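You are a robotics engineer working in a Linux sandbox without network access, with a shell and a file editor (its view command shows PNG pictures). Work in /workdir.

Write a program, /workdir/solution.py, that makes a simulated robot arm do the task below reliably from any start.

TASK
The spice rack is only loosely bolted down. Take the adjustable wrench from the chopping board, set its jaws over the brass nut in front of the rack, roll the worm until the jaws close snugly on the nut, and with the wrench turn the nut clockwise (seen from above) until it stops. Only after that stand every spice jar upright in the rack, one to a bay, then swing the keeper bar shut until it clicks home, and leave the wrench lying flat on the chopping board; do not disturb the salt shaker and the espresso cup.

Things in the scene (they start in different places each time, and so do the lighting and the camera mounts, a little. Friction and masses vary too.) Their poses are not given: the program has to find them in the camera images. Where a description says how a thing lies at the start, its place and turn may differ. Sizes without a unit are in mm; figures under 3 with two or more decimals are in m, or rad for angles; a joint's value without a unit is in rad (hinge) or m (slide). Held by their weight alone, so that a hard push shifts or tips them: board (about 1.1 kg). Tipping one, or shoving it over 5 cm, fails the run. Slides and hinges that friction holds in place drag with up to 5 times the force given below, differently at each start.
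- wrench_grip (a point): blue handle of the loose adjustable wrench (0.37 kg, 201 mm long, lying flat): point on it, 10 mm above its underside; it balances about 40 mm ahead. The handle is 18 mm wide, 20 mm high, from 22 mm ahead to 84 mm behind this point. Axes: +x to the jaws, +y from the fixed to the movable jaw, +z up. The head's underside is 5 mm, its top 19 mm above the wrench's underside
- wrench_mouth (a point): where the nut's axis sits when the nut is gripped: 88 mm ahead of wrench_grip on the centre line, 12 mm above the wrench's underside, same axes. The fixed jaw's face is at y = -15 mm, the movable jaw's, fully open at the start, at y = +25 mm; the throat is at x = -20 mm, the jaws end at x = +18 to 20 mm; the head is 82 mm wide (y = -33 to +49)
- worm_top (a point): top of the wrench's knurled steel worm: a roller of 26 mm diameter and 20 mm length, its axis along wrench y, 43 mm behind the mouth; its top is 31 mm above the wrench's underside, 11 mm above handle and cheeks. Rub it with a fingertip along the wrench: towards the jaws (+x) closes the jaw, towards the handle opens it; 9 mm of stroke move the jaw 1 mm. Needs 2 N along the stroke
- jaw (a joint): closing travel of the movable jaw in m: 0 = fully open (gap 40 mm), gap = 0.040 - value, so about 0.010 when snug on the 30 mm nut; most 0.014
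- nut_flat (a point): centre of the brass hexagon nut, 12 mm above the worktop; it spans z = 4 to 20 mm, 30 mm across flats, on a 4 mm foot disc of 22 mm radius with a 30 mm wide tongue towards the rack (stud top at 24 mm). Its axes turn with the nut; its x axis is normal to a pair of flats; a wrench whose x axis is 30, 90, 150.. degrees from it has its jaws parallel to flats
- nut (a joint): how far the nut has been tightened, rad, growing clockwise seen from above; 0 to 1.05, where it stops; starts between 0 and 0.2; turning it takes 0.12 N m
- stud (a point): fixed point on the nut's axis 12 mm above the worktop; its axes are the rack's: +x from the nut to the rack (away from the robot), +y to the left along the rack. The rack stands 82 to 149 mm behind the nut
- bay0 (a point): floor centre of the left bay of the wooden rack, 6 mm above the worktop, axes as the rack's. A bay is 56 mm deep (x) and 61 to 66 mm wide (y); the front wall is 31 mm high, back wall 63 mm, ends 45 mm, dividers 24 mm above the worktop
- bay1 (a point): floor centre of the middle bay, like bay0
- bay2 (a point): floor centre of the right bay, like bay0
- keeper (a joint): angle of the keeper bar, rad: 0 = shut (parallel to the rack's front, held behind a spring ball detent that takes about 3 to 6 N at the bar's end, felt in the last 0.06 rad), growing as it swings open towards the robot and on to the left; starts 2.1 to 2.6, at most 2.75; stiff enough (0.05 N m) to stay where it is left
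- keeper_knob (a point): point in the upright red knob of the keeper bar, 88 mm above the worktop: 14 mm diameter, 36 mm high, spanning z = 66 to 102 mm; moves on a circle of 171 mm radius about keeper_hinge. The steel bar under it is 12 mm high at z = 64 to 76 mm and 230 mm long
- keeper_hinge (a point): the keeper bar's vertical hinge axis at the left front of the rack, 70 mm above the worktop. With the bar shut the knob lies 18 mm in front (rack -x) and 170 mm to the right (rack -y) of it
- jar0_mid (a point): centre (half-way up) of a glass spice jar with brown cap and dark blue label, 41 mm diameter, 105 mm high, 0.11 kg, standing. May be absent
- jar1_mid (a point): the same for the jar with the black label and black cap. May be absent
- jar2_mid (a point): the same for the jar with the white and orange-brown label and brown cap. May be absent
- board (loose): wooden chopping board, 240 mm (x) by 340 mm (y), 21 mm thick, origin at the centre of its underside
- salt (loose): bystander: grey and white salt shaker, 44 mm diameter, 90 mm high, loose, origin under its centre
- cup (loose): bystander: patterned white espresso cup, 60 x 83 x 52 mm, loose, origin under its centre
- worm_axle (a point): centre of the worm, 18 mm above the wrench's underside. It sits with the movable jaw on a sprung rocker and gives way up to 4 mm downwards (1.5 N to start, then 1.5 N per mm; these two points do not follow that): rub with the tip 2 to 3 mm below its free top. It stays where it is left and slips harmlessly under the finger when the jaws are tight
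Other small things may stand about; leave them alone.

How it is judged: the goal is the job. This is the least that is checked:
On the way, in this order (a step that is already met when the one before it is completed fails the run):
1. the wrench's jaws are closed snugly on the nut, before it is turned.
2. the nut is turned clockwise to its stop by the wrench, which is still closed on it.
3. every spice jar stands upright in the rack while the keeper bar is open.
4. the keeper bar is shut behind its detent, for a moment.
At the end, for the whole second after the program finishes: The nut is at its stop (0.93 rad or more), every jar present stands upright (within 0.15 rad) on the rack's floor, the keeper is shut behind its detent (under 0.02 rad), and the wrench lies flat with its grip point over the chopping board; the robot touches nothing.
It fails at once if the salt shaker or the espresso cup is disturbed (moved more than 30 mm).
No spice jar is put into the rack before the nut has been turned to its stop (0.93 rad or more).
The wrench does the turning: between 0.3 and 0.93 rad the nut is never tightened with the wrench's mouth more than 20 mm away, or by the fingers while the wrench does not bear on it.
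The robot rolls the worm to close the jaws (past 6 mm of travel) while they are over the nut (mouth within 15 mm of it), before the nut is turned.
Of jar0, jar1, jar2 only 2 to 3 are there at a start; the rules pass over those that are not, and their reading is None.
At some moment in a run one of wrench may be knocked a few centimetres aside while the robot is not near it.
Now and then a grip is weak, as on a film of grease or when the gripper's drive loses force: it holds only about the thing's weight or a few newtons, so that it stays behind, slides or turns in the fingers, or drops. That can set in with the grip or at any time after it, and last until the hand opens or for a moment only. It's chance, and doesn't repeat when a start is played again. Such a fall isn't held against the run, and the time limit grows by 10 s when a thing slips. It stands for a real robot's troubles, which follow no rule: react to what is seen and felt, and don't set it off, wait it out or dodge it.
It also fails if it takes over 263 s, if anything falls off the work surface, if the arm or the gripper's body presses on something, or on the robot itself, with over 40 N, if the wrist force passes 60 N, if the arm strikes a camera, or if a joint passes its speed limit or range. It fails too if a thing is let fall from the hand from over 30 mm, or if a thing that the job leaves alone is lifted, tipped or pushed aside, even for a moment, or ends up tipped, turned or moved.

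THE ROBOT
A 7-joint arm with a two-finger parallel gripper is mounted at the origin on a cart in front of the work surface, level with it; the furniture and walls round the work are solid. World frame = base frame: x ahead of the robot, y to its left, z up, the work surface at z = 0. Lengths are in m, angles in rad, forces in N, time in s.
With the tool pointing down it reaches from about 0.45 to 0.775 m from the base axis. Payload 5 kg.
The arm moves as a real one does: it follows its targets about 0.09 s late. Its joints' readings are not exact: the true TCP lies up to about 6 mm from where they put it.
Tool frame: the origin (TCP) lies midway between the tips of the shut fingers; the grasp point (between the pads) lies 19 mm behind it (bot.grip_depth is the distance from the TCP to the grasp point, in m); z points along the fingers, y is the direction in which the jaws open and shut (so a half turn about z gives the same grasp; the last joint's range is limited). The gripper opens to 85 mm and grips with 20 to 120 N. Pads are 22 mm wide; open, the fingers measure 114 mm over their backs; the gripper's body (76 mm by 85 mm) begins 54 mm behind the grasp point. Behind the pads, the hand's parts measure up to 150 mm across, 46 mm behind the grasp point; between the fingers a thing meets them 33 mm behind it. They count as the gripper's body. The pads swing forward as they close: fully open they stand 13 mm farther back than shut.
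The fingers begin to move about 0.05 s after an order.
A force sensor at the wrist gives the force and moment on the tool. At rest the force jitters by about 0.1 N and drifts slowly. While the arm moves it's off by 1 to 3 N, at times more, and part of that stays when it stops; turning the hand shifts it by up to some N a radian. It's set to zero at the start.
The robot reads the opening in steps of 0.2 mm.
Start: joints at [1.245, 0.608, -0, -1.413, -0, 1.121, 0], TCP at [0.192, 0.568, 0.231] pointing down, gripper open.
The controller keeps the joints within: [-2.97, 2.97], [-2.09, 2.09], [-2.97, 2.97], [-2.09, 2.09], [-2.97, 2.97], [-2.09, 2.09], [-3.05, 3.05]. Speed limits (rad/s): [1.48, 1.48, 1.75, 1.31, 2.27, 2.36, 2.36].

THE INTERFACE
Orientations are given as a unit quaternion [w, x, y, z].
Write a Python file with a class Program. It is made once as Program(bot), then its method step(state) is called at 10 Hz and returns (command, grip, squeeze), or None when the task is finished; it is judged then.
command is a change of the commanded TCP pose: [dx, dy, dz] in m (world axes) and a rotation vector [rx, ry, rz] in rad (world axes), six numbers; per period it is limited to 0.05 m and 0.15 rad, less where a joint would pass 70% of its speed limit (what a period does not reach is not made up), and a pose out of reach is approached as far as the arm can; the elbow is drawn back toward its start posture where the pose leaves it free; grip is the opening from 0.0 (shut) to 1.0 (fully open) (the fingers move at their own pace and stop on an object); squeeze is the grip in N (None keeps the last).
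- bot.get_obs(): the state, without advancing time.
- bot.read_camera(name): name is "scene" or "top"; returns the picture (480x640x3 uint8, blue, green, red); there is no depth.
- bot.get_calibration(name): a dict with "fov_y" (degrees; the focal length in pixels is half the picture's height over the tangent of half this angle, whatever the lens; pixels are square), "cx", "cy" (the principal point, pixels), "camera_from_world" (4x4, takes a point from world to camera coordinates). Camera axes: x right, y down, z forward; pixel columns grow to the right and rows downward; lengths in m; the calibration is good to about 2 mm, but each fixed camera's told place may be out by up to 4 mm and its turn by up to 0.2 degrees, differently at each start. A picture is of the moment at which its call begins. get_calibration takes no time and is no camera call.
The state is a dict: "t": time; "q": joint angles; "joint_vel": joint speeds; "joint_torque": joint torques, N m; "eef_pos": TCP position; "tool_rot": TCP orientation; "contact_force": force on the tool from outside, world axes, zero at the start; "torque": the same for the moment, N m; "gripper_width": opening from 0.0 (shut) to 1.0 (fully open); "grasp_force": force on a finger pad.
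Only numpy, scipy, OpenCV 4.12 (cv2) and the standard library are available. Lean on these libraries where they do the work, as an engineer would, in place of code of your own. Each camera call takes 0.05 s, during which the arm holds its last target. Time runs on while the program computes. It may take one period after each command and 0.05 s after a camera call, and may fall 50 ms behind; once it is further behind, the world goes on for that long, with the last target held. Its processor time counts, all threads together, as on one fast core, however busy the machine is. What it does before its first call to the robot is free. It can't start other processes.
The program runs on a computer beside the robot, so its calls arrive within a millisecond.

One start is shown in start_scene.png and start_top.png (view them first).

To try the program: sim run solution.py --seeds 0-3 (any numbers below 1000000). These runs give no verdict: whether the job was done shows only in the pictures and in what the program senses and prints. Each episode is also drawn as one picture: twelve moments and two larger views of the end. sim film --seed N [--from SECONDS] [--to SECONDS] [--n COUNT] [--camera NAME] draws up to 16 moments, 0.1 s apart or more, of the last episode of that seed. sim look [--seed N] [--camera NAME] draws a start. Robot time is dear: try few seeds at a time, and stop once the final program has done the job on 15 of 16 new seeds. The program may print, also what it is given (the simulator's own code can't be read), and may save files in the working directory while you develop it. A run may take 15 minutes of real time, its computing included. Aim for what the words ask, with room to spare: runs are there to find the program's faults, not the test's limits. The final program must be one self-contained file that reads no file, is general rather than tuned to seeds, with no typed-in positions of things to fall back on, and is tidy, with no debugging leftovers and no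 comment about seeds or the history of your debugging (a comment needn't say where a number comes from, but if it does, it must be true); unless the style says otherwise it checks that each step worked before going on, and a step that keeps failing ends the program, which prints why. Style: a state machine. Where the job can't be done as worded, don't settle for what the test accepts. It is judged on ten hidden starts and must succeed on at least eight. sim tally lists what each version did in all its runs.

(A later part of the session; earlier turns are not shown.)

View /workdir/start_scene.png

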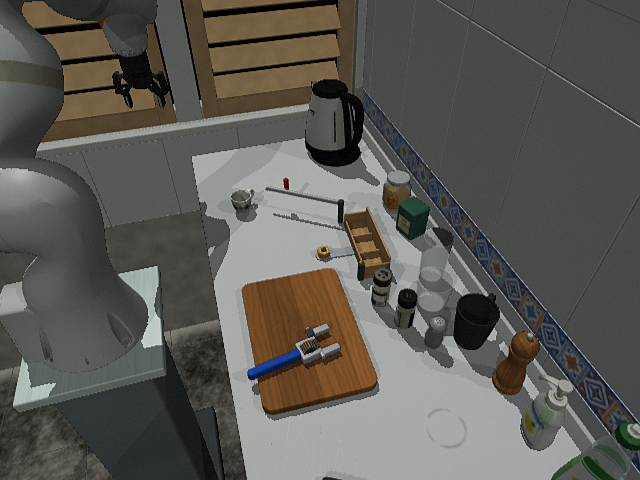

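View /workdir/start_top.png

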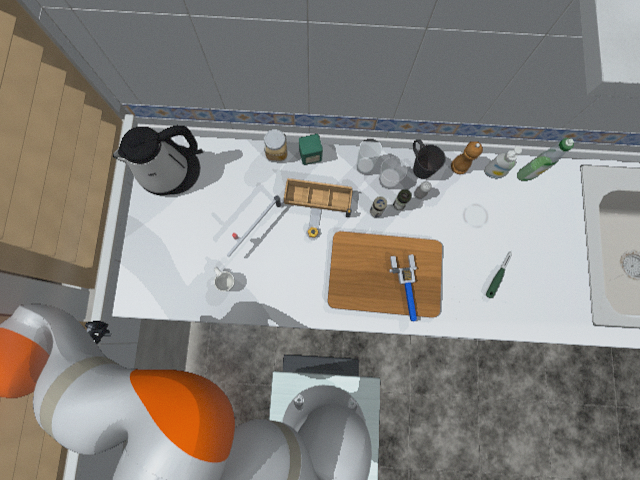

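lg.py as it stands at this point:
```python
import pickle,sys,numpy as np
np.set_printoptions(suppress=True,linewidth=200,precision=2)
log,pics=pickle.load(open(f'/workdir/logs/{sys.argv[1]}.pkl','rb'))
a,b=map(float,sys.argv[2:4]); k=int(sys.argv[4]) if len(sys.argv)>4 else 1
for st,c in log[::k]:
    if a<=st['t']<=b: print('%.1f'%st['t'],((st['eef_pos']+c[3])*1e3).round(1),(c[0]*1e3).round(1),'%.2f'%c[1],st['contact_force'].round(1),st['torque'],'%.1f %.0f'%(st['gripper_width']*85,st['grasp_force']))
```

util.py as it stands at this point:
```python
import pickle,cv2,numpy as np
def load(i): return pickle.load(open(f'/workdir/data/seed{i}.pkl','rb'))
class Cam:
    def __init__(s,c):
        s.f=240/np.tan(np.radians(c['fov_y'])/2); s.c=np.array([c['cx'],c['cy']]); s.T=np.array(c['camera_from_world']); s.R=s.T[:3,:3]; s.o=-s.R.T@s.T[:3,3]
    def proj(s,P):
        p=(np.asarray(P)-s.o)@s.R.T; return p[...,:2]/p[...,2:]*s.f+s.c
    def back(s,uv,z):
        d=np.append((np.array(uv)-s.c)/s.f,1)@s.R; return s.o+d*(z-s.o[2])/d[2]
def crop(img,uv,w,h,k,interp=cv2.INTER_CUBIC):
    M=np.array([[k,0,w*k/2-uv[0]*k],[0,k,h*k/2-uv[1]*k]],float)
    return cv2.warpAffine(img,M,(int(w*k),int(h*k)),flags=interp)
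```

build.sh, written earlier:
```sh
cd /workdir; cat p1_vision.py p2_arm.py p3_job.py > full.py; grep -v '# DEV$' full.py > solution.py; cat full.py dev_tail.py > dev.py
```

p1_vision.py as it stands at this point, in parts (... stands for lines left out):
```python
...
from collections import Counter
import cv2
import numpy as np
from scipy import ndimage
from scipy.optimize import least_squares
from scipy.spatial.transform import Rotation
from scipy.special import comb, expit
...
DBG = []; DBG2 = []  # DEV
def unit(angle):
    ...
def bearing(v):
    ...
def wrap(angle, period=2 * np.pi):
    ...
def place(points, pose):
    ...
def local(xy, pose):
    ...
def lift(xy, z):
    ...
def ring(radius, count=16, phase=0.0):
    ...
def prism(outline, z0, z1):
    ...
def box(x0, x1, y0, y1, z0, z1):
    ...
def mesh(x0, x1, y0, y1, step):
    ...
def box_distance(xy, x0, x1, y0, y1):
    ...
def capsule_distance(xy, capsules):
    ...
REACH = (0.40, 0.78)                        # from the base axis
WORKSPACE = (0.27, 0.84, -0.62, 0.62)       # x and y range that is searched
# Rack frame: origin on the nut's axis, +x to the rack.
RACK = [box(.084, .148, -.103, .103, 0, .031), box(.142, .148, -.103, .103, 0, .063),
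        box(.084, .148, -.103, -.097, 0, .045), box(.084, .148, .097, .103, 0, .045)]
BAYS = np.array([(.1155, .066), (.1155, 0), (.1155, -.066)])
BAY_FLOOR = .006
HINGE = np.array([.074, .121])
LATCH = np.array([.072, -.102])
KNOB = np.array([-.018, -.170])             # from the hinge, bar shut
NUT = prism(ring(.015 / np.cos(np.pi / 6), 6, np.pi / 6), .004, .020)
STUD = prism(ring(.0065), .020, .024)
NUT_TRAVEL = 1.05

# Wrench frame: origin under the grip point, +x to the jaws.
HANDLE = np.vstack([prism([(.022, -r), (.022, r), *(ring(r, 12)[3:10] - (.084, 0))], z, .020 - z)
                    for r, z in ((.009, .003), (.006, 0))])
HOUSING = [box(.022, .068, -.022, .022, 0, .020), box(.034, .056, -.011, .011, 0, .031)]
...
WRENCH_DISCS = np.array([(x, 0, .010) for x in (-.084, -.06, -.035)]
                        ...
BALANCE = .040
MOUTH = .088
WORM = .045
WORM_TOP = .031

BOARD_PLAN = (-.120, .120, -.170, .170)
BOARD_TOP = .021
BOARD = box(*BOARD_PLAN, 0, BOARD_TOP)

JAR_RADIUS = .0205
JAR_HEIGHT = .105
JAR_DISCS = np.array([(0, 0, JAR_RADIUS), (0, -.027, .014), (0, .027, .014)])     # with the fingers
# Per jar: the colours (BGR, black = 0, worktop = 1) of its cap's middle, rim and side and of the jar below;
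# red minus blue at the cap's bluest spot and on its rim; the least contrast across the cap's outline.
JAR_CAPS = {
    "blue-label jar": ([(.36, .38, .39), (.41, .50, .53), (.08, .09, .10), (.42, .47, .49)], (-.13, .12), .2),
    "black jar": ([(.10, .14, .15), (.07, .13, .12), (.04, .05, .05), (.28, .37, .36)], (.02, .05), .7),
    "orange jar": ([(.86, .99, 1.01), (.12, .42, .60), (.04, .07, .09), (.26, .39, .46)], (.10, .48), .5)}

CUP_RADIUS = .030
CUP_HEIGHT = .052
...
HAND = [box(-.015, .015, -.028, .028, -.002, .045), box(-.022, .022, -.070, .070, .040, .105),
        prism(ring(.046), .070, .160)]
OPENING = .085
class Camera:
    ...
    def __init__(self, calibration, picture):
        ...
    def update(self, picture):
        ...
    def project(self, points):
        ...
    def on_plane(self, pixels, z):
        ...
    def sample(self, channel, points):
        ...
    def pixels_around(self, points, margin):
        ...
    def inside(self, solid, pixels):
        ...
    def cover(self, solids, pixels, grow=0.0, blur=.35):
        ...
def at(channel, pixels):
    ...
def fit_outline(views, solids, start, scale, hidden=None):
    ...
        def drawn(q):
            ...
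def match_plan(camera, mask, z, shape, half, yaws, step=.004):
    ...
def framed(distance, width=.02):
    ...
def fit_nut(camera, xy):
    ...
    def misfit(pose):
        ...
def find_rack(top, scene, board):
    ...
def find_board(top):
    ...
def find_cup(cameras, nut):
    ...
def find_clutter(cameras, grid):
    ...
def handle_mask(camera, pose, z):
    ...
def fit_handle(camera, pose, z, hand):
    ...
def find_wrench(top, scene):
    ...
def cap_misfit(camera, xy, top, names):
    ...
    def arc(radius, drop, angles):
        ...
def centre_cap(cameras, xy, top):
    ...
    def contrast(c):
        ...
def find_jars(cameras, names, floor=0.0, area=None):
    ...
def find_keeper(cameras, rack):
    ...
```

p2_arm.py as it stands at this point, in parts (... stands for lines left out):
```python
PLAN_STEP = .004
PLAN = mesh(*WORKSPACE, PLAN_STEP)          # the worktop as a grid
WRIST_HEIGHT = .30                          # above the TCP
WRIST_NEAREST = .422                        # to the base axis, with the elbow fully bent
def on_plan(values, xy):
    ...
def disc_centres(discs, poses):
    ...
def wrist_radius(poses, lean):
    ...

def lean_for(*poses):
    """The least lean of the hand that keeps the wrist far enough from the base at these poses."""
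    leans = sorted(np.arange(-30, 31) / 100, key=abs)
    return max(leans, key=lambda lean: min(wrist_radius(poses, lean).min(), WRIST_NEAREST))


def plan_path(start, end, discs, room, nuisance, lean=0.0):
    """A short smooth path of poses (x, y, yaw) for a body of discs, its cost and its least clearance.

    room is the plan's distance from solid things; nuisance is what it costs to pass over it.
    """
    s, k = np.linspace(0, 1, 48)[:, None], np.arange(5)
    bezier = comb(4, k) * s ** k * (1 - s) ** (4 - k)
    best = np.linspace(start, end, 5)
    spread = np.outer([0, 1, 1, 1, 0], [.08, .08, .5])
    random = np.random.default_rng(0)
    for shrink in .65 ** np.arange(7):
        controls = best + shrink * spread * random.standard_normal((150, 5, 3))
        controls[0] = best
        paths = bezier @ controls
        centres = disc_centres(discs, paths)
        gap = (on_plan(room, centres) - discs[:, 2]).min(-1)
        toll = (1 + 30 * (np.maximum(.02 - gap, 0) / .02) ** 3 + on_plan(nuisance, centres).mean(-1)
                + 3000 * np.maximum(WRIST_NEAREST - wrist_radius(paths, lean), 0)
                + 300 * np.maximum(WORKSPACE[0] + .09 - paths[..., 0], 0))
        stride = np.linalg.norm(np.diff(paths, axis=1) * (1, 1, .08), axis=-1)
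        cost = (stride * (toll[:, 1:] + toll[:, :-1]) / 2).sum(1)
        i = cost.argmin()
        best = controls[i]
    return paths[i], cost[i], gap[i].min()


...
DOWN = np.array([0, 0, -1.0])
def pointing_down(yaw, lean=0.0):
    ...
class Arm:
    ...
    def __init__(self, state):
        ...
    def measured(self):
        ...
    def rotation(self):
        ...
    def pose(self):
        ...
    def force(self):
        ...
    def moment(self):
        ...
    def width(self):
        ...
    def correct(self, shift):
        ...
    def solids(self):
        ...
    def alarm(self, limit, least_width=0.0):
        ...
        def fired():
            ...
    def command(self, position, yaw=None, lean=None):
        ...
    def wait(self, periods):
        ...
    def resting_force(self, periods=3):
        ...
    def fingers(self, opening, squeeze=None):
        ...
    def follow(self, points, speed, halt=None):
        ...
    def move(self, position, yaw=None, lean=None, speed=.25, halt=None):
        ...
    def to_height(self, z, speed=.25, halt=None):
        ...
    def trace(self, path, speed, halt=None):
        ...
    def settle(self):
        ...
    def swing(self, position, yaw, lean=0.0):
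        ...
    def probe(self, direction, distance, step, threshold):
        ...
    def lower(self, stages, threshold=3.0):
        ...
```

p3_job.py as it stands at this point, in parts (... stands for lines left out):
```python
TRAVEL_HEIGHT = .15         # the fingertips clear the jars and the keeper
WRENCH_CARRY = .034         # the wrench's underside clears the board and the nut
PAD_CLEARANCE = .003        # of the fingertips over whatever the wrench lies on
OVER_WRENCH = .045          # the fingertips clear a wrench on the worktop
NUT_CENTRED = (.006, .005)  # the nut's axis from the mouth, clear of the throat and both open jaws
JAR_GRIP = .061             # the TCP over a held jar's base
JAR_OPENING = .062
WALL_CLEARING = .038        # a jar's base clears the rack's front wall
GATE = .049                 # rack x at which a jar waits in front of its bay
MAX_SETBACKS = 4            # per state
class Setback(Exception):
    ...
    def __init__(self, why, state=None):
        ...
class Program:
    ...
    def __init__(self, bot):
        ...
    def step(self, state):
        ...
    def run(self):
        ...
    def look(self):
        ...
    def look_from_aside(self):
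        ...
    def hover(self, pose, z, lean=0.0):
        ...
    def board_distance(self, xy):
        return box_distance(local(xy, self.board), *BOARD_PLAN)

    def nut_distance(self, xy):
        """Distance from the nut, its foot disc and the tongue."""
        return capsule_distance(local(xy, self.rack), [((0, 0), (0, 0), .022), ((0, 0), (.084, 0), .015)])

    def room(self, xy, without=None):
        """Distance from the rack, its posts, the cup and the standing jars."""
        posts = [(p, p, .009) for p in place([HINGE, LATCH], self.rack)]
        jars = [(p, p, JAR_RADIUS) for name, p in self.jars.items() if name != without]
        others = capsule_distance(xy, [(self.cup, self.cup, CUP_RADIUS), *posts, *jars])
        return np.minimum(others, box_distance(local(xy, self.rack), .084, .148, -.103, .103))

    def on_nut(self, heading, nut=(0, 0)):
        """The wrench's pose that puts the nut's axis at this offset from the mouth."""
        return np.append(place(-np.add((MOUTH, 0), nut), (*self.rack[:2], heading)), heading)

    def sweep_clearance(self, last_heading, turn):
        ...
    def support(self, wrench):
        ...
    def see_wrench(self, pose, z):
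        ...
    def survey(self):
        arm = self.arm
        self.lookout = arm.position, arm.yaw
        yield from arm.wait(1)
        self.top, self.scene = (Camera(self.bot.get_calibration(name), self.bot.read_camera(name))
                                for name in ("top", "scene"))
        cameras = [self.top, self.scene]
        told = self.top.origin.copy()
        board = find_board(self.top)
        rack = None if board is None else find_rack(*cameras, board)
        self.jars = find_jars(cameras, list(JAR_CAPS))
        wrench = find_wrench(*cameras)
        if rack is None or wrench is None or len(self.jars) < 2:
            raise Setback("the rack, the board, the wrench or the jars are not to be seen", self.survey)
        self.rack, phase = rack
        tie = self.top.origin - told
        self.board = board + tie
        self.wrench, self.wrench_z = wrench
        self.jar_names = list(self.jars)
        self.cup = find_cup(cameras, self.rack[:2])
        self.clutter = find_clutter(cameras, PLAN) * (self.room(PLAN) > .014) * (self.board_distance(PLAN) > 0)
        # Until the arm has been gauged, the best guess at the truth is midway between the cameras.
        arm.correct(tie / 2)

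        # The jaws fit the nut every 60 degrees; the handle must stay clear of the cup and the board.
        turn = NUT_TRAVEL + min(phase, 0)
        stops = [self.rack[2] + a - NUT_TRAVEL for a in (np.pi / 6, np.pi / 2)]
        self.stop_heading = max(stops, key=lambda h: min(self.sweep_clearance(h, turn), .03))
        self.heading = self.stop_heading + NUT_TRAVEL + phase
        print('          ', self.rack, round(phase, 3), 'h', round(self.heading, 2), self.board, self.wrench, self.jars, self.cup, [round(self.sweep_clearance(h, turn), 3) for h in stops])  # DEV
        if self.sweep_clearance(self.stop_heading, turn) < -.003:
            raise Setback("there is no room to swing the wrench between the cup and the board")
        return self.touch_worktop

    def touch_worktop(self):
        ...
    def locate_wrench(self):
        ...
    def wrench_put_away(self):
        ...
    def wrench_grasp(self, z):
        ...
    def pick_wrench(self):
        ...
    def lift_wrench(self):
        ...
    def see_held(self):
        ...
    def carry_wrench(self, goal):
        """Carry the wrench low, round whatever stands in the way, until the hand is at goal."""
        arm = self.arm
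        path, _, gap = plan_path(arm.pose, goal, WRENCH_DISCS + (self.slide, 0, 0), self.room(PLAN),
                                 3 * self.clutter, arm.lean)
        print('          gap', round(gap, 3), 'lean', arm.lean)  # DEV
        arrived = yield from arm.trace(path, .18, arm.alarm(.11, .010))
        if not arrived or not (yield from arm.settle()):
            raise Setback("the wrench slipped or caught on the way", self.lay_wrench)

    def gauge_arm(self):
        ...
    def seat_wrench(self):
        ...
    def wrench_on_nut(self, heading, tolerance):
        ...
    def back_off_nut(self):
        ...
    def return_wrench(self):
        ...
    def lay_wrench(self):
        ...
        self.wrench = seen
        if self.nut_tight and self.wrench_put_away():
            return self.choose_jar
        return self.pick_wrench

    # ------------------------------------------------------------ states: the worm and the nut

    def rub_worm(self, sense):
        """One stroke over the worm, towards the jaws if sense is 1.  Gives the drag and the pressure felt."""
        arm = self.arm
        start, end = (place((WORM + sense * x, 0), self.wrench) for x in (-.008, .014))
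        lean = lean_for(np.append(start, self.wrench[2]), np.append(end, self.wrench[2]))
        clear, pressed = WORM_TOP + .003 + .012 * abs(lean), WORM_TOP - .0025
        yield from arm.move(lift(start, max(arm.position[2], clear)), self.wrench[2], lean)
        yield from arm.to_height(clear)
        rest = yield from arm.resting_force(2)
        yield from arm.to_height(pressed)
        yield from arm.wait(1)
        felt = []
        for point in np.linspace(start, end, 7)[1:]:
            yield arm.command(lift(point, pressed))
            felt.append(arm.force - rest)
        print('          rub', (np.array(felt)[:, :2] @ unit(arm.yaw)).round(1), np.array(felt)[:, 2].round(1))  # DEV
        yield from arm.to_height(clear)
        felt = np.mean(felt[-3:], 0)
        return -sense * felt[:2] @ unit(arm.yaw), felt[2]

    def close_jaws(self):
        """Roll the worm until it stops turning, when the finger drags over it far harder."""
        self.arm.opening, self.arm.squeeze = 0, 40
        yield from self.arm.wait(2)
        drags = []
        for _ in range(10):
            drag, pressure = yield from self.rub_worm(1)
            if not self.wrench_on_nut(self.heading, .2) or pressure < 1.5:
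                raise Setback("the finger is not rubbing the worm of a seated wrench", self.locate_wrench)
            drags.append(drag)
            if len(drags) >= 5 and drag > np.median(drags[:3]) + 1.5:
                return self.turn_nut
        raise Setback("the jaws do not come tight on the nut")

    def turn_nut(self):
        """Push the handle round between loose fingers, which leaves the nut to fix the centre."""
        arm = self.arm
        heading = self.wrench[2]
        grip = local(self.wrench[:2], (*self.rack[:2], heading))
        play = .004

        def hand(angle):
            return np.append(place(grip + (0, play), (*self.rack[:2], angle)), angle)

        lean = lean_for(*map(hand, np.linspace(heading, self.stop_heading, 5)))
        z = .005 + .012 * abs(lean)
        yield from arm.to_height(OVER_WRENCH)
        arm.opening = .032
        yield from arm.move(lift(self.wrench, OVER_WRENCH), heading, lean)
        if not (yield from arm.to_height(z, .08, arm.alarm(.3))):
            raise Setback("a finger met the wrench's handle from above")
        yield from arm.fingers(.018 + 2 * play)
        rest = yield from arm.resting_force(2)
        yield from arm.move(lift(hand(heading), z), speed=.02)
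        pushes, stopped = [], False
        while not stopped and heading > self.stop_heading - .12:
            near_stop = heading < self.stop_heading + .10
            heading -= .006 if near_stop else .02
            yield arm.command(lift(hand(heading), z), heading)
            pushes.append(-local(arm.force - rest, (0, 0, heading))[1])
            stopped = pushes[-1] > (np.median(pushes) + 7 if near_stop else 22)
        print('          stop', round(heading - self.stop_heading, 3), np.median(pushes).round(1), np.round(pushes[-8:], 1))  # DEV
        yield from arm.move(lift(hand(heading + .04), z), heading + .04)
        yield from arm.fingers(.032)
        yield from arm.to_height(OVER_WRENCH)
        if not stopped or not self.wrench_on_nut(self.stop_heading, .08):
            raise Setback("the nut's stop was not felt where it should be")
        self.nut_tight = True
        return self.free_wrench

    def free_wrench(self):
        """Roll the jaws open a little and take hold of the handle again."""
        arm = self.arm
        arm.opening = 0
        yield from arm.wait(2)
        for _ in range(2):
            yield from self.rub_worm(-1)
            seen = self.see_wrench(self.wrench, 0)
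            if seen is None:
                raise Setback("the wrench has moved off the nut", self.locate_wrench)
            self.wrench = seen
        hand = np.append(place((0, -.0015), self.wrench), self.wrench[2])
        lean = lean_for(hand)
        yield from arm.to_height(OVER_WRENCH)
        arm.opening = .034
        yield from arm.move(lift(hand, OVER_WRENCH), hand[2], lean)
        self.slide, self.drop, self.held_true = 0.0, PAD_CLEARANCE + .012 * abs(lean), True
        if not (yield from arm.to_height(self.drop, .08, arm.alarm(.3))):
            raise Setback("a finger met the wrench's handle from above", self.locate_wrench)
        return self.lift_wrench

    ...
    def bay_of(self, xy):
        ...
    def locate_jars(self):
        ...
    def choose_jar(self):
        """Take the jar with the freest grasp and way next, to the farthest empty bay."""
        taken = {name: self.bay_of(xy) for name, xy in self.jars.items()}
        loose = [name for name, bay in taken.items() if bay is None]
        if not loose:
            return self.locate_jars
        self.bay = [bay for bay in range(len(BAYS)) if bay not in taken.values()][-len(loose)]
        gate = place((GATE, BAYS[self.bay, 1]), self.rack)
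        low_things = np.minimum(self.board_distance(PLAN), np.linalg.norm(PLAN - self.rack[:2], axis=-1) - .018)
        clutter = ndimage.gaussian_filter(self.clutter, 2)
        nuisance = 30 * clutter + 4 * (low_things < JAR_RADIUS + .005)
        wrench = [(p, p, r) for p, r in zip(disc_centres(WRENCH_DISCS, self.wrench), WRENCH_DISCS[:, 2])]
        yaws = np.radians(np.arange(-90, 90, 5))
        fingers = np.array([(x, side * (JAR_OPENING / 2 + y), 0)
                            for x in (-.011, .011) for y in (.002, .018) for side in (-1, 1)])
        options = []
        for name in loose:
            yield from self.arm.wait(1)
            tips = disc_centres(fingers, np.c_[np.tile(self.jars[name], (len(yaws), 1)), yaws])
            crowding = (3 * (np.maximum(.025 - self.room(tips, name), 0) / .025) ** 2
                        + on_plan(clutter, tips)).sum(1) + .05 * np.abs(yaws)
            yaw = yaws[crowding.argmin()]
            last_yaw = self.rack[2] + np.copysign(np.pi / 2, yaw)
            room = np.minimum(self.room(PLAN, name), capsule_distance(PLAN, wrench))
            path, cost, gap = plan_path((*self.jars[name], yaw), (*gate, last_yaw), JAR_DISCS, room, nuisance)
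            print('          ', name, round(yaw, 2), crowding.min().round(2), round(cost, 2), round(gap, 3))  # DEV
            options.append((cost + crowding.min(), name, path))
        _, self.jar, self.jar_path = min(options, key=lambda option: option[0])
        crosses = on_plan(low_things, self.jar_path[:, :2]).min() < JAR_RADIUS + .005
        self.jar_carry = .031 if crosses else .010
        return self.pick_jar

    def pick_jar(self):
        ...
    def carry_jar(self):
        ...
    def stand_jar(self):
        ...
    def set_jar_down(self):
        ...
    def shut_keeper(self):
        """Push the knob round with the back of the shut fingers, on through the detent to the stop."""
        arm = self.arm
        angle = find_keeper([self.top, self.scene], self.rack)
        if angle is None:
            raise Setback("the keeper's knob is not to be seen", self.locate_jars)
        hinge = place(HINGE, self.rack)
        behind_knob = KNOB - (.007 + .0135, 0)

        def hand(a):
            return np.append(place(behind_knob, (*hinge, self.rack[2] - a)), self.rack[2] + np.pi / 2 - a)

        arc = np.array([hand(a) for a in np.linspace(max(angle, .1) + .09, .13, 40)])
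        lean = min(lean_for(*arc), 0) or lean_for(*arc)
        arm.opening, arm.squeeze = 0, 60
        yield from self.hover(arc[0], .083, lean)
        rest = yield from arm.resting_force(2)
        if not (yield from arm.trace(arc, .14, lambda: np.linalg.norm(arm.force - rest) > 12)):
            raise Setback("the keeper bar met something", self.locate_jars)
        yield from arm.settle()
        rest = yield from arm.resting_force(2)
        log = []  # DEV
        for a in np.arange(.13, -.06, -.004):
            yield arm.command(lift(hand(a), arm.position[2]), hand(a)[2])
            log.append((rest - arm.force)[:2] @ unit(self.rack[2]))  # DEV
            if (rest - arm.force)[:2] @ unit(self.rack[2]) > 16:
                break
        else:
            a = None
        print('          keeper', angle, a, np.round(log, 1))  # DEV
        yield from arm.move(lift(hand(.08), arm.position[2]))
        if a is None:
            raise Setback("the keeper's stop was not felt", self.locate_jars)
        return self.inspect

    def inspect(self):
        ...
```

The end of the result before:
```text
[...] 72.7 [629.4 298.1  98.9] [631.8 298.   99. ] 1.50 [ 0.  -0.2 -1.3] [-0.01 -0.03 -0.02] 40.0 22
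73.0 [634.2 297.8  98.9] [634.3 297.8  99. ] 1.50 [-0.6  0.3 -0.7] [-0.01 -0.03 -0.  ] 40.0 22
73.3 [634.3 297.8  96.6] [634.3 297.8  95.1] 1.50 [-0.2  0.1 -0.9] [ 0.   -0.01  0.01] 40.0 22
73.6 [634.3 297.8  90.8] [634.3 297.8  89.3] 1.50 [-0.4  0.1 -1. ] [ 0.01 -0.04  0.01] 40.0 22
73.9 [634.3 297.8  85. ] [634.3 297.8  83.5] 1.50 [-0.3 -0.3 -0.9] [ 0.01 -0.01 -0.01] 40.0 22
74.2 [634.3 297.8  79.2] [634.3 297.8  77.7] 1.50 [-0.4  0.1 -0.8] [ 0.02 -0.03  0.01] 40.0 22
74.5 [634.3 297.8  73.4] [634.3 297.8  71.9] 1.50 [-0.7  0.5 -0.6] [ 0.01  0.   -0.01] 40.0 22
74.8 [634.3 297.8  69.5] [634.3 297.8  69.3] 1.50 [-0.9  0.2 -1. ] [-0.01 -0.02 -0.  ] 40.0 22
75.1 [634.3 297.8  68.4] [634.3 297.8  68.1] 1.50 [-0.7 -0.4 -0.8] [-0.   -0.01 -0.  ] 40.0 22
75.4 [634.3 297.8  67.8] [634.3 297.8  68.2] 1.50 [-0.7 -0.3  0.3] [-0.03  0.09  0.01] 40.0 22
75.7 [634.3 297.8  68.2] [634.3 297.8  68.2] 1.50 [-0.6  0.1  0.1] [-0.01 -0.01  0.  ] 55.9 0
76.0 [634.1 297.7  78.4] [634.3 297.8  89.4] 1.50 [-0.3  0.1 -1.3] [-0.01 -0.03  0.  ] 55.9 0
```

```bash
cd /workdir; python3 - <<'E'
def sub(f,pairs):
    s=open(f).read()
    for a,b in pairs:
        assert a in s,a
        s=s.replace(a,b)
    open(f,'w').write(s)
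sub('p1_vision.py',[("JAR_DISCS = np.array([(0, 0, JAR_RADIUS), (0, -.027, .014), (0, .027, .014)])     # with the fingers\n",
"JAR_DISC = np.array([(0, 0, JAR_RADIUS)])\nFINGER_DISCS = np.array([(0, -.028, .015), (0, .028, .015)])      # holding a jar\n"),
("KNOB = np.array([-.018, -.170])             # from the hinge, bar shut\n","KNOB = np.array([-.018, -.170])             # from the hinge, bar shut\nBAR_END = np.array([0, -.230])\n")])
sub('p2_arm.py',[("def plan_path(start, end, discs, room, nuisance, lean=0.0):","def plan_path(start, end, parts, nuisance, lean=0.0):"),
('''    """A short smooth path of poses (x, y, yaw) for a body of discs, its cost and its least clearance.

    room is the plan's distance from solid things; nuisance is what it costs to pass over it.
''','''    """A short smooth path of poses (x, y, yaw) for a body, its cost and its least clearance.

    Each of the body's parts is a set of discs and the plan's distances from what they must not touch;
    nuisance is what it costs to pass over each spot of the plan.
'''),
('''        centres = disc_centres(discs, paths)
        gap = (on_plan(room, centres) - discs[:, 2]).min(-1)
        toll = (1 + 30 * (np.maximum(.02 - gap, 0) / .02) ** 3 + on_plan(nuisance, centres).mean(-1)
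''','''        centres = [disc_centres(discs, paths) for discs, _ in parts]
        gap = np.min([(on_plan(room, c) - discs[:, 2]).min(-1) for c, (discs, room) in zip(centres, parts)], 0)
        toll = (1 + 30 * (np.maximum(.02 - gap, 0) / .02) ** 3 + on_plan(nuisance, centres[0]).mean(-1)
''')])
sub('p3_job.py',[('''    def room(self, xy, without=None):
        """Distance from the rack, its posts, the cup and the standing jars."""
        posts = [(p, p, .009) for p in place([HINGE, LATCH], self.rack)]
        jars = [(p, p, JAR_RADIUS) for name, p in self.jars.items() if name != without]
        others = capsule_distance(xy, [(self.cup, self.cup, CUP_RADIUS), *posts, *jars])
        return np.minimum(others, box_distance(local(xy, self.rack), .084, .148, -.103, .103))
''','''    def headroom(self, xy, without=None):
        """Distance from the tall things: the keeper bar, its posts and the standing jars."""
        hinge, latch = place([HINGE, LATCH], self.rack)
        bar_end = place(BAR_END, (*hinge, self.rack[2] - self.keeper))
        jars = [(p, p, JAR_RADIUS) for name, p in self.jars.items() if name != without]
        return capsule_distance(xy, [(hinge, bar_end, .009), (latch, latch, .009), *jars])

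    def room(self, xy, without=None):
        """Distance from the tall things, the rack and the cup."""
        return np.min([self.headroom(xy, without), np.linalg.norm(xy - self.cup, axis=-1) - CUP_RADIUS,
                       box_distance(local(xy, self.rack), .084, .148, -.103, .103)], 0)
'''),
("        self.jar_names = list(self.jars)\n","""        self.jar_names = list(self.jars)
        self.keeper = find_keeper(cameras, self.rack)
        if self.keeper is None:
            raise Setback("the keeper's knob is not to be seen")
"""),
('''plan_path(arm.pose, goal, WRENCH_DISCS + (self.slide, 0, 0), self.room(PLAN),
                                 3 * self.clutter, arm.lean)
''','''plan_path(arm.pose, goal, [(WRENCH_DISCS + (self.slide, 0, 0), self.room(PLAN))],
                                 3 * self.clutter, arm.lean)
'''),
('''    def rub_worm(self, sense):
        """One stroke over the worm, towards the jaws if sense is 1.  Gives the drag and the pressure felt."""
        arm = self.arm
        start, end = (place((WORM + sense * x, 0), self.wrench) for x in (-.008, .014))
''','''    def rub_worm(self, x0, x1):
        """One stroke over the worm from x0 to x1 ahead of its top.  Gives the drag and the pressure felt."""
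        arm = self.arm
        start, end = (place((WORM + x, 0), self.wrench) for x in (x0, x1))
'''),
('''        felt = np.mean(felt[-3:], 0)
        return -sense * felt[:2] @ unit(arm.yaw), felt[2]''','''        felt = np.mean(felt[2:5], 0)
        return abs(felt[:2] @ unit(arm.yaw)), felt[2]'''),
("self.rub_worm(1)","self.rub_worm(-.008, .014)"),
("if len(drags) >= 5 and drag > np.median(drags[:3]) + 1.5:","if len(drags) >= 5 and min(drags[-2:]) > np.median(drags[:3]) + 1.5:"),
("heading > self.stop_heading - .12:","heading > self.stop_heading - .2:"),
("heading -= .006 if near_stop","heading -= .008 if near_stop"),
("np.median(pushes) + 7 if","np.median(pushes) + 5 if"),
("hand(heading + .04), z), heading + .04)","hand(heading + .05), z), heading + .05)"),
('''        """Roll the jaws open a little and take hold of the handle again."""''','''        """Roll the worm back until the jaws let go of the nut, and take hold of the handle again."""'''),
('''        for _ in range(2):
            yield from self.rub_worm(-1)
            seen = self.see_wrench(self.wrench, 0)
            if seen is None:
                raise Setback("the wrench has moved off the nut", self.locate_wrench)
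            self.wrench = seen
        hand = np.append(place((0, -.0015), self.wrench), self.wrench[2])
''','''        seated = self.wrench
        for _ in range(3):
            yield from self.rub_worm(.004, -.004)
            self.wrench = self.see_wrench(self.wrench, 0)
            if self.wrench is None:
                raise Setback("the wrench has moved off the nut", self.locate_wrench)
            if local(self.wrench, seated)[0] < -.003:       # it follows the finger, so it is loose
                break
        hand = self.wrench
'''),
('''            path, cost, gap = plan_path((*self.jars[name], yaw), (*gate, last_yaw), JAR_DISCS, room, nuisance)
''','''            path, cost, gap = plan_path((*self.jars[name], yaw), (*gate, last_yaw),
                                        [(JAR_DISC, room), (FINGER_DISCS, self.headroom(PLAN, name))], nuisance)
'''),
("self.room(tips, name)","self.headroom(tips, name)"),
("np.arange(.13, -.06, -.004)","np.arange(.13, -.09, -.004)"),
])
E
sh build.sh; sim run dev.py --seeds 34,26,1,11 | grep -v '   see\|   rub'
```

```text
seed 34: ran (113.1 s, 1.15 s of it while the program computed)
  peaks (forces smoothed over 0.04 s; joint_speed as a share of its limit): {'wrist_N': 24.75, 'joint_speed': 0.44}
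  printed:
       0.0 s  survey
               [0.4681 0.0184 0.0293] -0.169 h 0.38 [ 0.4304 -0.3087  0.0314] [ 0.3886 -0.2646  0.1433] {'blue-label jar': array([ 0.638, -0.18 ]), 'black jar': array([ 0.703, -0.078])} [0.3341 0.3044] [np.float64(0.087), np.float64(-0.023)]
       0.1 s  touch_worktop
       7.9 s  pick_wrench
      11.9 s  lift_wrench
      13.2 s  gauge_arm
              gap 0.035 lean 0.15
              gap 0.058 lean 0.15
              fit [-0.9725 -2.2604  1.4955] [0.254] [-0.2422 -0.3819 -2.7343]
      17.8 s  seat_wrench
              down 0.004755405807284639
              felt 9.697191451132518
              felt 3.496927035938011
      25.4 s  close_jaws
      36.5 s  turn_nut
              stop -0.045 2.7 [2.8 3.4 2.8 3.2 4.4 6.4 7.6 8.8]
      45.5 s  free_wrench
      49.5 s  lift_wrench
      51.3 s  return_wrench
              gap 0.019 lean 0.11
      54.8 s  lay_wrench
      57.4 s  choose_jar
               blue-label jar 0.09 0.03 0.7 0.014
               black jar 0.17 0.02 1.64 0.009
      57.7 s  pick_jar
      62.0 s  carry_jar
      69.1 s  stand_jar
              floor -0.0004960293256413839 0.03999180327868852
      72.9 s  choose_jar
               black jar 0.17 0.02 1.29 0.012
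      73.0 s  pick_jar
      77.4 s  carry_jar
      85.8 s  stand_jar
              floor -0.0007515776124714657 0.04019584309133489
      89.7 s  choose_jar
      89.7 s  locate_jars
               {'blue-label jar': array([0.1164, 0.0019]), 'black jar': array([ 0.1145, -0.063 ])}
      93.1 s  shut_keeper
              keeper 2.4074847358658866 -0.03400000000000014 [ 0.1  0.4  0.1  0.2  0.6  0.3  0.3  0.2  0.   0.3  0.7  0.2  0.4  0.1  0.2 -0.2 -0.3 -0.3 -0.1  0.1 -0.1 -0.   0.5  0.6  0.1  4.2  4.9  5.7  5.1  3.9  3.5  2.5  1.2  0.9 -0.9 -0.5 -1.3 -1.   4.4
      9.3 13.9 18.6]
     107.9 s  inspect
               -0.017393164418975086 (array([ 0.4234, -0.3047, -0.5085]), np.float64(0.0227973902939164))
              done: nut tight, jars racked, keeper shut, wrench on the board
    log 0.05838
seed 26: ran (130.41 s, 1.21 s of it while the program computed)
  peaks (forces smoothed over 0.04 s; joint_speed as a share of its limit): {'wrist_N': 19.96, 'joint_speed': 0.53}
  printed:
       0.0 s  survey
               [0.5728 0.0433 0.0421] -0.04 h 0.53 [ 0.443 -0.269 -0.028] [ 0.4757 -0.2763  1.2361] {'blue-label jar': array([ 0.633, -0.223]), 'black jar': array([ 0.622, -0.123]), 'orange jar': array([ 0.689, -0.107])} [0.3338 0.3503] [np.float64(0.046), np.float64(-0.032)]
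       0.1 s  touch_worktop
       7.6 s  pick_wrench
      12.1 s  lift_wrench
      13.4 s  gauge_arm
              gap 0.062 lean 0.0
              gap 0.057 lean 0.0
              fit [-3.529   4.0047 -3.1899] [0.4736] [-3.4564  3.5799 -3.1868]
      17.8 s  seat_wrench
              down 0.0031818484796869648
              felt 8.351828089286402
              felt 6.258722082322631
      26.1 s  close_jaws
      37.0 s  turn_nut
              stop -0.058 7.7 [ 8.9  8.8  9.4  9.1  9.3 10.7 10.7 13.2]
      46.9 s  free_wrench
      52.5 s  lift_wrench
      54.4 s  return_wrench
              gap 0.028 lean 0.0
      57.8 s  lay_wrench
      60.6 s  choose_jar
               blue-label jar 0.0 0.0 1.04 0.013
               black jar 0.26 0.01 0.35 0.014
               orange jar -0.09 0.01 5.34 -0.013
      60.9 s  pick_jar
      65.3 s  carry_jar
      72.4 s  stand_jar
              floor 0.0004619345773794331 0.03999180327868852
      76.0 s  choose_jar
               blue-label jar 0.0 0.0 0.42 0.014
               orange jar -0.09 0.01 0.37 0.014
      76.2 s  pick_jar
      81.0 s  carry_jar
      87.8 s  stand_jar
              floor 2.074858792561196e-05 0.03999180327868852
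      91.5 s  choose_jar
               blue-label jar 0.0 0.0 0.3 0.012
      91.6 s  pick_jar
      96.3 s  carry_jar
     102.9 s  stand_jar
              floor 0.00023895756634798038 0.04019584309133489
     106.5 s  choose_jar
     106.5 s  locate_jars
               {'blue-label jar': array([ 0.1155, -0.0661]), 'black jar': array([0.1136, 0.066 ]), 'orange jar': array([ 0.1145, -0.001 ])}
     110.1 s  shut_keeper
              keeper 2.426759215390952 -0.030000000000000138 [ 0.  -0.3 -0.1 -0.1  0.1  0.1  0.1  0.  -0.   0.1  0.2 -0.4 -0.1 -0.3  0.1 -0.3  0.1  0.1 -0.1  0.   0.1  0.4  0.1  0.3  3.7  5.4  5.   4.9  4.2  3.4  2.4  1.3  0.8  0.  -0.4 -0.6 -0.5  2.1  7.2
     11.9 17. ]
     125.1 s  inspect
               -0.01537636009201674 (array([ 0.4447, -0.2698, -0.4911]), np.float64(0.02254768825142215))
              done: nut tight, jars racked, keeper shut, wrench on the board
    log 0.02321
seed 1: ran (116.07 s, 1.17 s of it while the program computed)
  peaks (forces smoothed over 0.04 s; joint_speed as a share of its limit): {'wrist_N': 20.12, 'joint_speed': 0.59}
  printed:
       0.0 s  survey
               [0.5716 0.0602 0.0884] -0.042 h 0.57 [ 0.422  -0.2964 -0.0083] [ 0.3815 -0.3713 -0.0208] {'blue-label jar': array([ 0.713, -0.089]), 'black jar': array([ 0.638, -0.202])} [0.3566 0.2922] [np.float64(0.085), np.float64(0.009)]
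       0.1 s  touch_worktop
       7.5 s  pick_wrench
      12.4 s  lift_wrench
      13.7 s  gauge_arm
              gap 0.087 lean 0.0
              gap 0.057 lean 0.0
              fit [-0.6059  3.6709 -0.1217] [0.2871] [ 2.1144  1.3793 -3.1797]
      19.6 s  seat_wrench
              down 0.003223867676989966
              felt 7.558283013734673
              felt 5.925568321852588
      27.4 s  close_jaws
      38.4 s  turn_nut
              stop -0.035 3.8 [4.1 3.8 4.6 4.2 6.1 7.4 8.8 9.7]
      48.0 s  free_wrench
      53.6 s  lift_wrench
      55.4 s  return_wrench
              gap 0.053 lean 0.0
      59.2 s  lay_wrench
      62.0 s  choose_jar
               blue-label jar -0.17 0.13 0.35 0.014
               black jar 0.0 0.0 0.36 0.014
      62.3 s  pick_jar
      66.4 s  carry_jar
      73.3 s  stand_jar
              floor 0.0002523961359836846 0.03999180327868852
      76.9 s  choose_jar
               blue-label jar -0.17 0.13 0.27 0.012
      77.0 s  pick_jar
      81.9 s  carry_jar
      88.1 s  stand_jar
              floor -8.892550971774382e-05 0.04019584309133489
      91.8 s  choose_jar
      91.8 s  locate_jars
               {'blue-label jar': array([ 0.1163, -0.0661]), 'black jar': array([0.1144, 0.0009])}
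      96.8 s  shut_keeper
              keeper 2.194072693074901 -0.026000000000000134 [ 0.3  0.2  0.1  0.4  0.4 -0.1 -0.   0.1  0.  -0.  -0.1 -0.1 -0.1  0.1 -0.1 -0.1 -0.5  0.5  0.2 -0.1  0.3 -0.   0.1  1.5  4.8  5.3  5.   4.4  3.7  3.   2.1  0.7  0.2 -0.1 -0.6 -0.3  1.   6.1 11.1
     16. ]
     110.7 s  inspect
               -0.015743629692897138 (array([ 0.4024, -0.3159, -0.1475]), np.float64(0.02038547857599663))
              done: nut tight, jars racked, keeper shut, wrench on the board
    log 0.05423
seed 11: ran (125.36 s, 1.11 s of it while the program computed)
  peaks (forces smoothed over 0.04 s; joint_speed as a share of its limit): {'wrist_N': 23.66, 'joint_speed': 0.7}
  printed:
       0.0 s  survey
               [ 0.5041  0.1571 -0.0942] -0.127 h 0.3 [ 0.4401 -0.1662 -0.0291] [ 0.464  -0.1995  1.3593] {'blue-label jar': array([ 0.66, -0.24]), 'black jar': array([ 0.616, -0.364])} [0.3401 0.3051] [np.float64(0.015), np.float64(-0.023)]
       0.1 s  touch_worktop
       7.2 s  pick_wrench
      12.2 s  lift_wrench
      13.5 s  gauge_arm
              gap 0.057 lean 0.0
              setback: the wrench slipped or caught on the way
      14.5 s  lay_wrench
      16.7 s  pick_wrench
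      18.3 s  lift_wrench
      19.6 s  gauge_arm
              gap 0.06 lean 0.0
              gap 0.059 lean 0.0
              fit [-5.6542  0.0502  1.0197] [1.3362] [-5.0505 -0.2825 -2.8346]
      24.0 s  seat_wrench
              down 0.0032200260281815135
              felt 7.255222648141923
              felt 7.472911179397156
      32.2 s  close_jaws
      43.2 s  turn_nut
              stop -0.076 7.4 [ 8.   8.1  7.7  7.6  9.3 10.8 11.  12.5]
      52.6 s  free_wrench
      58.3 s  lift_wrench
      60.1 s  return_wrench
              gap 0.005 lean 0.0
      63.7 s  lay_wrench
      66.5 s  choose_jar
               blue-label jar 0.0 2.12 1.12 0.014
               black jar 0.0 0.0 1.66 0.014
      66.7 s  pick_jar
      71.9 s  carry_jar
      81.4 s  stand_jar
              floor -0.0004462277455172664 0.04019584309133489
      85.2 s  choose_jar
               blue-label jar 0.0 2.12 0.98 0.012
      85.3 s  pick_jar
      90.2 s  carry_jar
      98.5 s  stand_jar
              floor -0.00044942402615175125 0.04019584309133489
     102.3 s  choose_jar
     102.3 s  locate_jars
               {'blue-label jar': array([ 0.1158, -0.065 ]), 'black jar': array([ 0.1154, -0.001 ])}
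     105.3 s  shut_keeper
              keeper 2.546747740505285 -0.030000000000000138 [-0.1  0.  -0.5 -1.2 -0.6 -0.4 -0.3 -0.1 -0.1 -0.2  0.  -0.5 -0.3 -0.2 -0.2 -0.3 -0.2 -0.  -0.2 -0.4 -0.1  0.  -0.4  2.3  4.8  4.9  4.7  4.5  3.   1.5  1.4  0.4 -0.7 -1.2 -1.7 -1.1  2.   6.4 10.5
     15.5 20.6]
     120.6 s  inspect
               -0.00757271941031878 (array([ 0.4326, -0.1507, -0.7415]), np.float64(0.02238847840453792))
              done: nut tight, jars racked, keeper shut, wrench on the board
    log 0.04502
seed 1 drawn, picture: /workdir/pics/film_48_1.png
seed 11 drawn, picture: /workdir/pics/film_48_11.png
seed 26 drawn, picture: /workdir/pics/film_48_26.png
seed 34 drawn, picture: /workdir/pics/film_48_34.png
4 run
```

```bash
cd /workdir; python3 lg.py 0.04502 12.6 16; cat > chk.py <<'E'
# bystander check: compare first and last top/scene pictures of each log
import sys,pickle
from util import crop
from p1_vision import *
rows=[]
for k in sys.argv[1:]:
    log,pics=pickle.load(open(f'logs/{k}.pkl','rb')); T=[p for p in pics if p[1]=='top']; c=Camera(T[0][3],T[0][2]); uv=c.project([.58,0.02,.03])
    a,b=(crop(p[2],uv,330,200,1.6) for p in (T[0],T[-1])); d=cv2.absdiff(a,b); rows.append(np.hstack([a,b,255-np.clip(d.astype(int)*4,0,255).astype(np.uint8)]))
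cv2.imwrite('a.png',np.vstack(rows))
E
python3 chk.py 0.04502 0.05423 0.02321 0.05838
```

View /workdir/a.png

```text
12.6 [ 464.1 -198.9   24. ] [ 464.  -198.9   24. ] 1.36 [ 0.3 -0.6  0.9] [-0.01 -0.09  0.  ] 19.4 0
12.7 [ 464.3 -199.    24.3] [ 464.  -198.9   24. ] 1.36 [-0.7  0.2 14.7] [0.1  0.19 0.1 ] 15.9 87
12.8 [ 464.3 -199.    24.3] [ 464.  -198.9   24. ] 1.36 [-0.5 -0.1 14.7] [0.07 0.18 0.1 ] 15.9 87
12.9 [ 464.1 -198.9   24.7] [ 464.  -198.9   26. ] 1.36 [-0.2 -0.1 -3.9] [-0.14 -0.02  0.01] 15.7 87
13.0 [ 463.8 -198.8   27.2] [ 464.  -198.9   30.5] 1.36 [ 0.1 -0.1 -3.3] [-0.13  0.01  0.01] 15.7 87
13.1 [ 463.9 -198.9   31.5] [ 464.  -198.9   35. ] 1.36 [-0.2  0.  -3.1] [-0.16 -0.    0.01] 15.7 87
13.2 [ 463.9 -198.9   35.2] [ 464.  -198.9   37. ] 1.36 [-0.2 -0.3 -2.9] [-0.16  0.01 -0.  ] 15.7 87
13.3 [ 464.  -198.9   36.8] [ 464.  -198.9   37. ] 1.36 [-0.2 -0.1 -3. ] [-0.14  0.02  0.01] 15.7 87
13.4 [ 463.9 -198.9   36.9] [ 464.  -198.9   37. ] 1.36 [-0.1 -0.1 -3.6] [-0.16  0.    0.01] 15.7 87
13.5 [ 463.9 -198.9   36.9] [ 464.  -198.9   37. ] 1.36 [-0.2 -0.2 -3.4] [-0.14  0.01 -0.01] 15.7 87
13.7 [ 463.8 -198.5   36.9] [ 463.8 -197.7   37. ] 1.36 [ 0.  -0.9 -3.5] [-0.18  0.02  0.  ] 15.7 87
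13.8 [ 463.5 -196.7   36.9] [ 463.3 -194.2   37. ] 1.36 [-0.2 -0.5 -3.5] [-0.2 -0.  -0. ] 15.7 87
13.9 [ 463.  -192.7   36.9] [ 462.4 -188.6   37. ] 1.36 [ 0.3 -0.5 -3.2] [-0.17  0.02 -0.01] 15.7 87
14.0 [ 462.1 -186.6   36.9] [ 461.3 -181.    37. ] 1.35 [ 0.1  0.  -2.8] [-0.17  0.01  0.01] 15.7 87
14.1 [ 460.9 -178.7   36.9] [ 459.9 -171.6   37. ] 1.35 [-0.3 -0.5 -3.5] [-0.17 -0.    0.02] 15.7 87
14.2 [ 459.5 -169.    36.9] [ 458.3 -160.7   37. ] 1.34 [ 0.4 -0.3 -2.9] [-0.17  0.    0.  ] 15.7 87
14.3 [ 457.8 -157.7   36.9] [ 456.5 -148.4   37. ] 1.34 [-0.2  0.1 -3.7] [-0.16  0.02 -0.  ] 15.7 87
14.4 [ 455.9 -145.1   36.9] [ 454.4 -134.8   37. ] 1.33 [ 1.4 -0.9 -6.6] [-0.61 -0.27 -0.13] 15.5 89
14.5 [ 455.  -138.9   36.9] [ 455.9 -145.1   36.9] 1.33 [-0.3  2.9 -3.6] [ 0.15  0.06 -0.01] 15.5 89
14.6 [ 455.8 -144.3   36.9] [ 455.9 -145.1   36.9] 1.33 [ 0.4 -1.3 -2.8] [-0.27 -0.    0.01] 15.5 89
14.7 [ 455.8 -145.1   36.9] [ 455.9 -145.1   36.9] 1.33 [ 0.  -0.  -2.9] [-0.14  0.01 -0.01] 15.5 89
14.8 [ 455.9 -145.1   36.4] [ 455.9 -145.1   35.5] 1.33 [ 0.2  0.5 -2.3] [-0.11  0.03  0.01] 15.5 89
14.9 [ 455.9 -145.1   35.1] [ 455.9 -145.1   34.1] 1.33 [ 0.   0.  -2.6] [-0.15  0.01  0.01] 15.5 89
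15.0 [ 455.9 -145.1   33.7] [ 455.9 -145.1   32.7] 1.33 [-0.1 -0.5 -3.3] [-0.17  0.03 -0.  ] 15.5 89
15.1 [ 455.9 -145.1   32.3] [ 455.9 -145.1   31.3] 1.33 [ 0.  -0.3 -2.9] [-0.13  0.02  0.  ] 15.5 89
15.2 [ 455.8 -145.1   30.9] [ 455.9 -145.1   29.8] 1.33 [-0.1  0.1 -3.3] [-0.14  0.01 -0.01] 15.5 89
15.3 [ 455.8 -145.1   29.4] [ 455.9 -145.1   28.4] 1.33 [ 0.3  0.1 -3.1] [-0.15  0.01  0.01] 15.5 89
15.4 [ 455.9 -145.1   28.1] [ 455.9 -145.1   27. ] 1.33 [-0.9 -1.5  4. ] [0.05 0.09 0.03] 15.5 90
15.5 [ 456.  -145.2   27.1] [ 455.9 -145.1   26.6] 1.33 [-1.9 -2.  10.5] [0.27 0.2  0.07] 15.7 91
15.6 [ 456.1 -145.2   26.7] [ 455.9 -145.1   26.2] 1.33 [-1.7 -2.6 13.6] [0.39 0.28 0.1 ] 15.7 91
15.7 [ 456.1 -145.2   26.8] [ 456.1 -145.2   27.2] 1.33 [-2.1 -0.8 12.5] [0.73 0.31 0.11] 15.7 91
15.8 [ 456.1 -145.2   27.3] [ 456.1 -145.2   27.2] 1.33 [-1.6  0.9  9.1] [0.82 0.2  0.11] 15.7 91
15.9 [ 456.1 -145.2   27.3] [ 456.1 -145.2   27.2] 1.33 [ 0.3 -0.1  0.4] [ 0.02 -0.01  0.  ] 21.4 0
```

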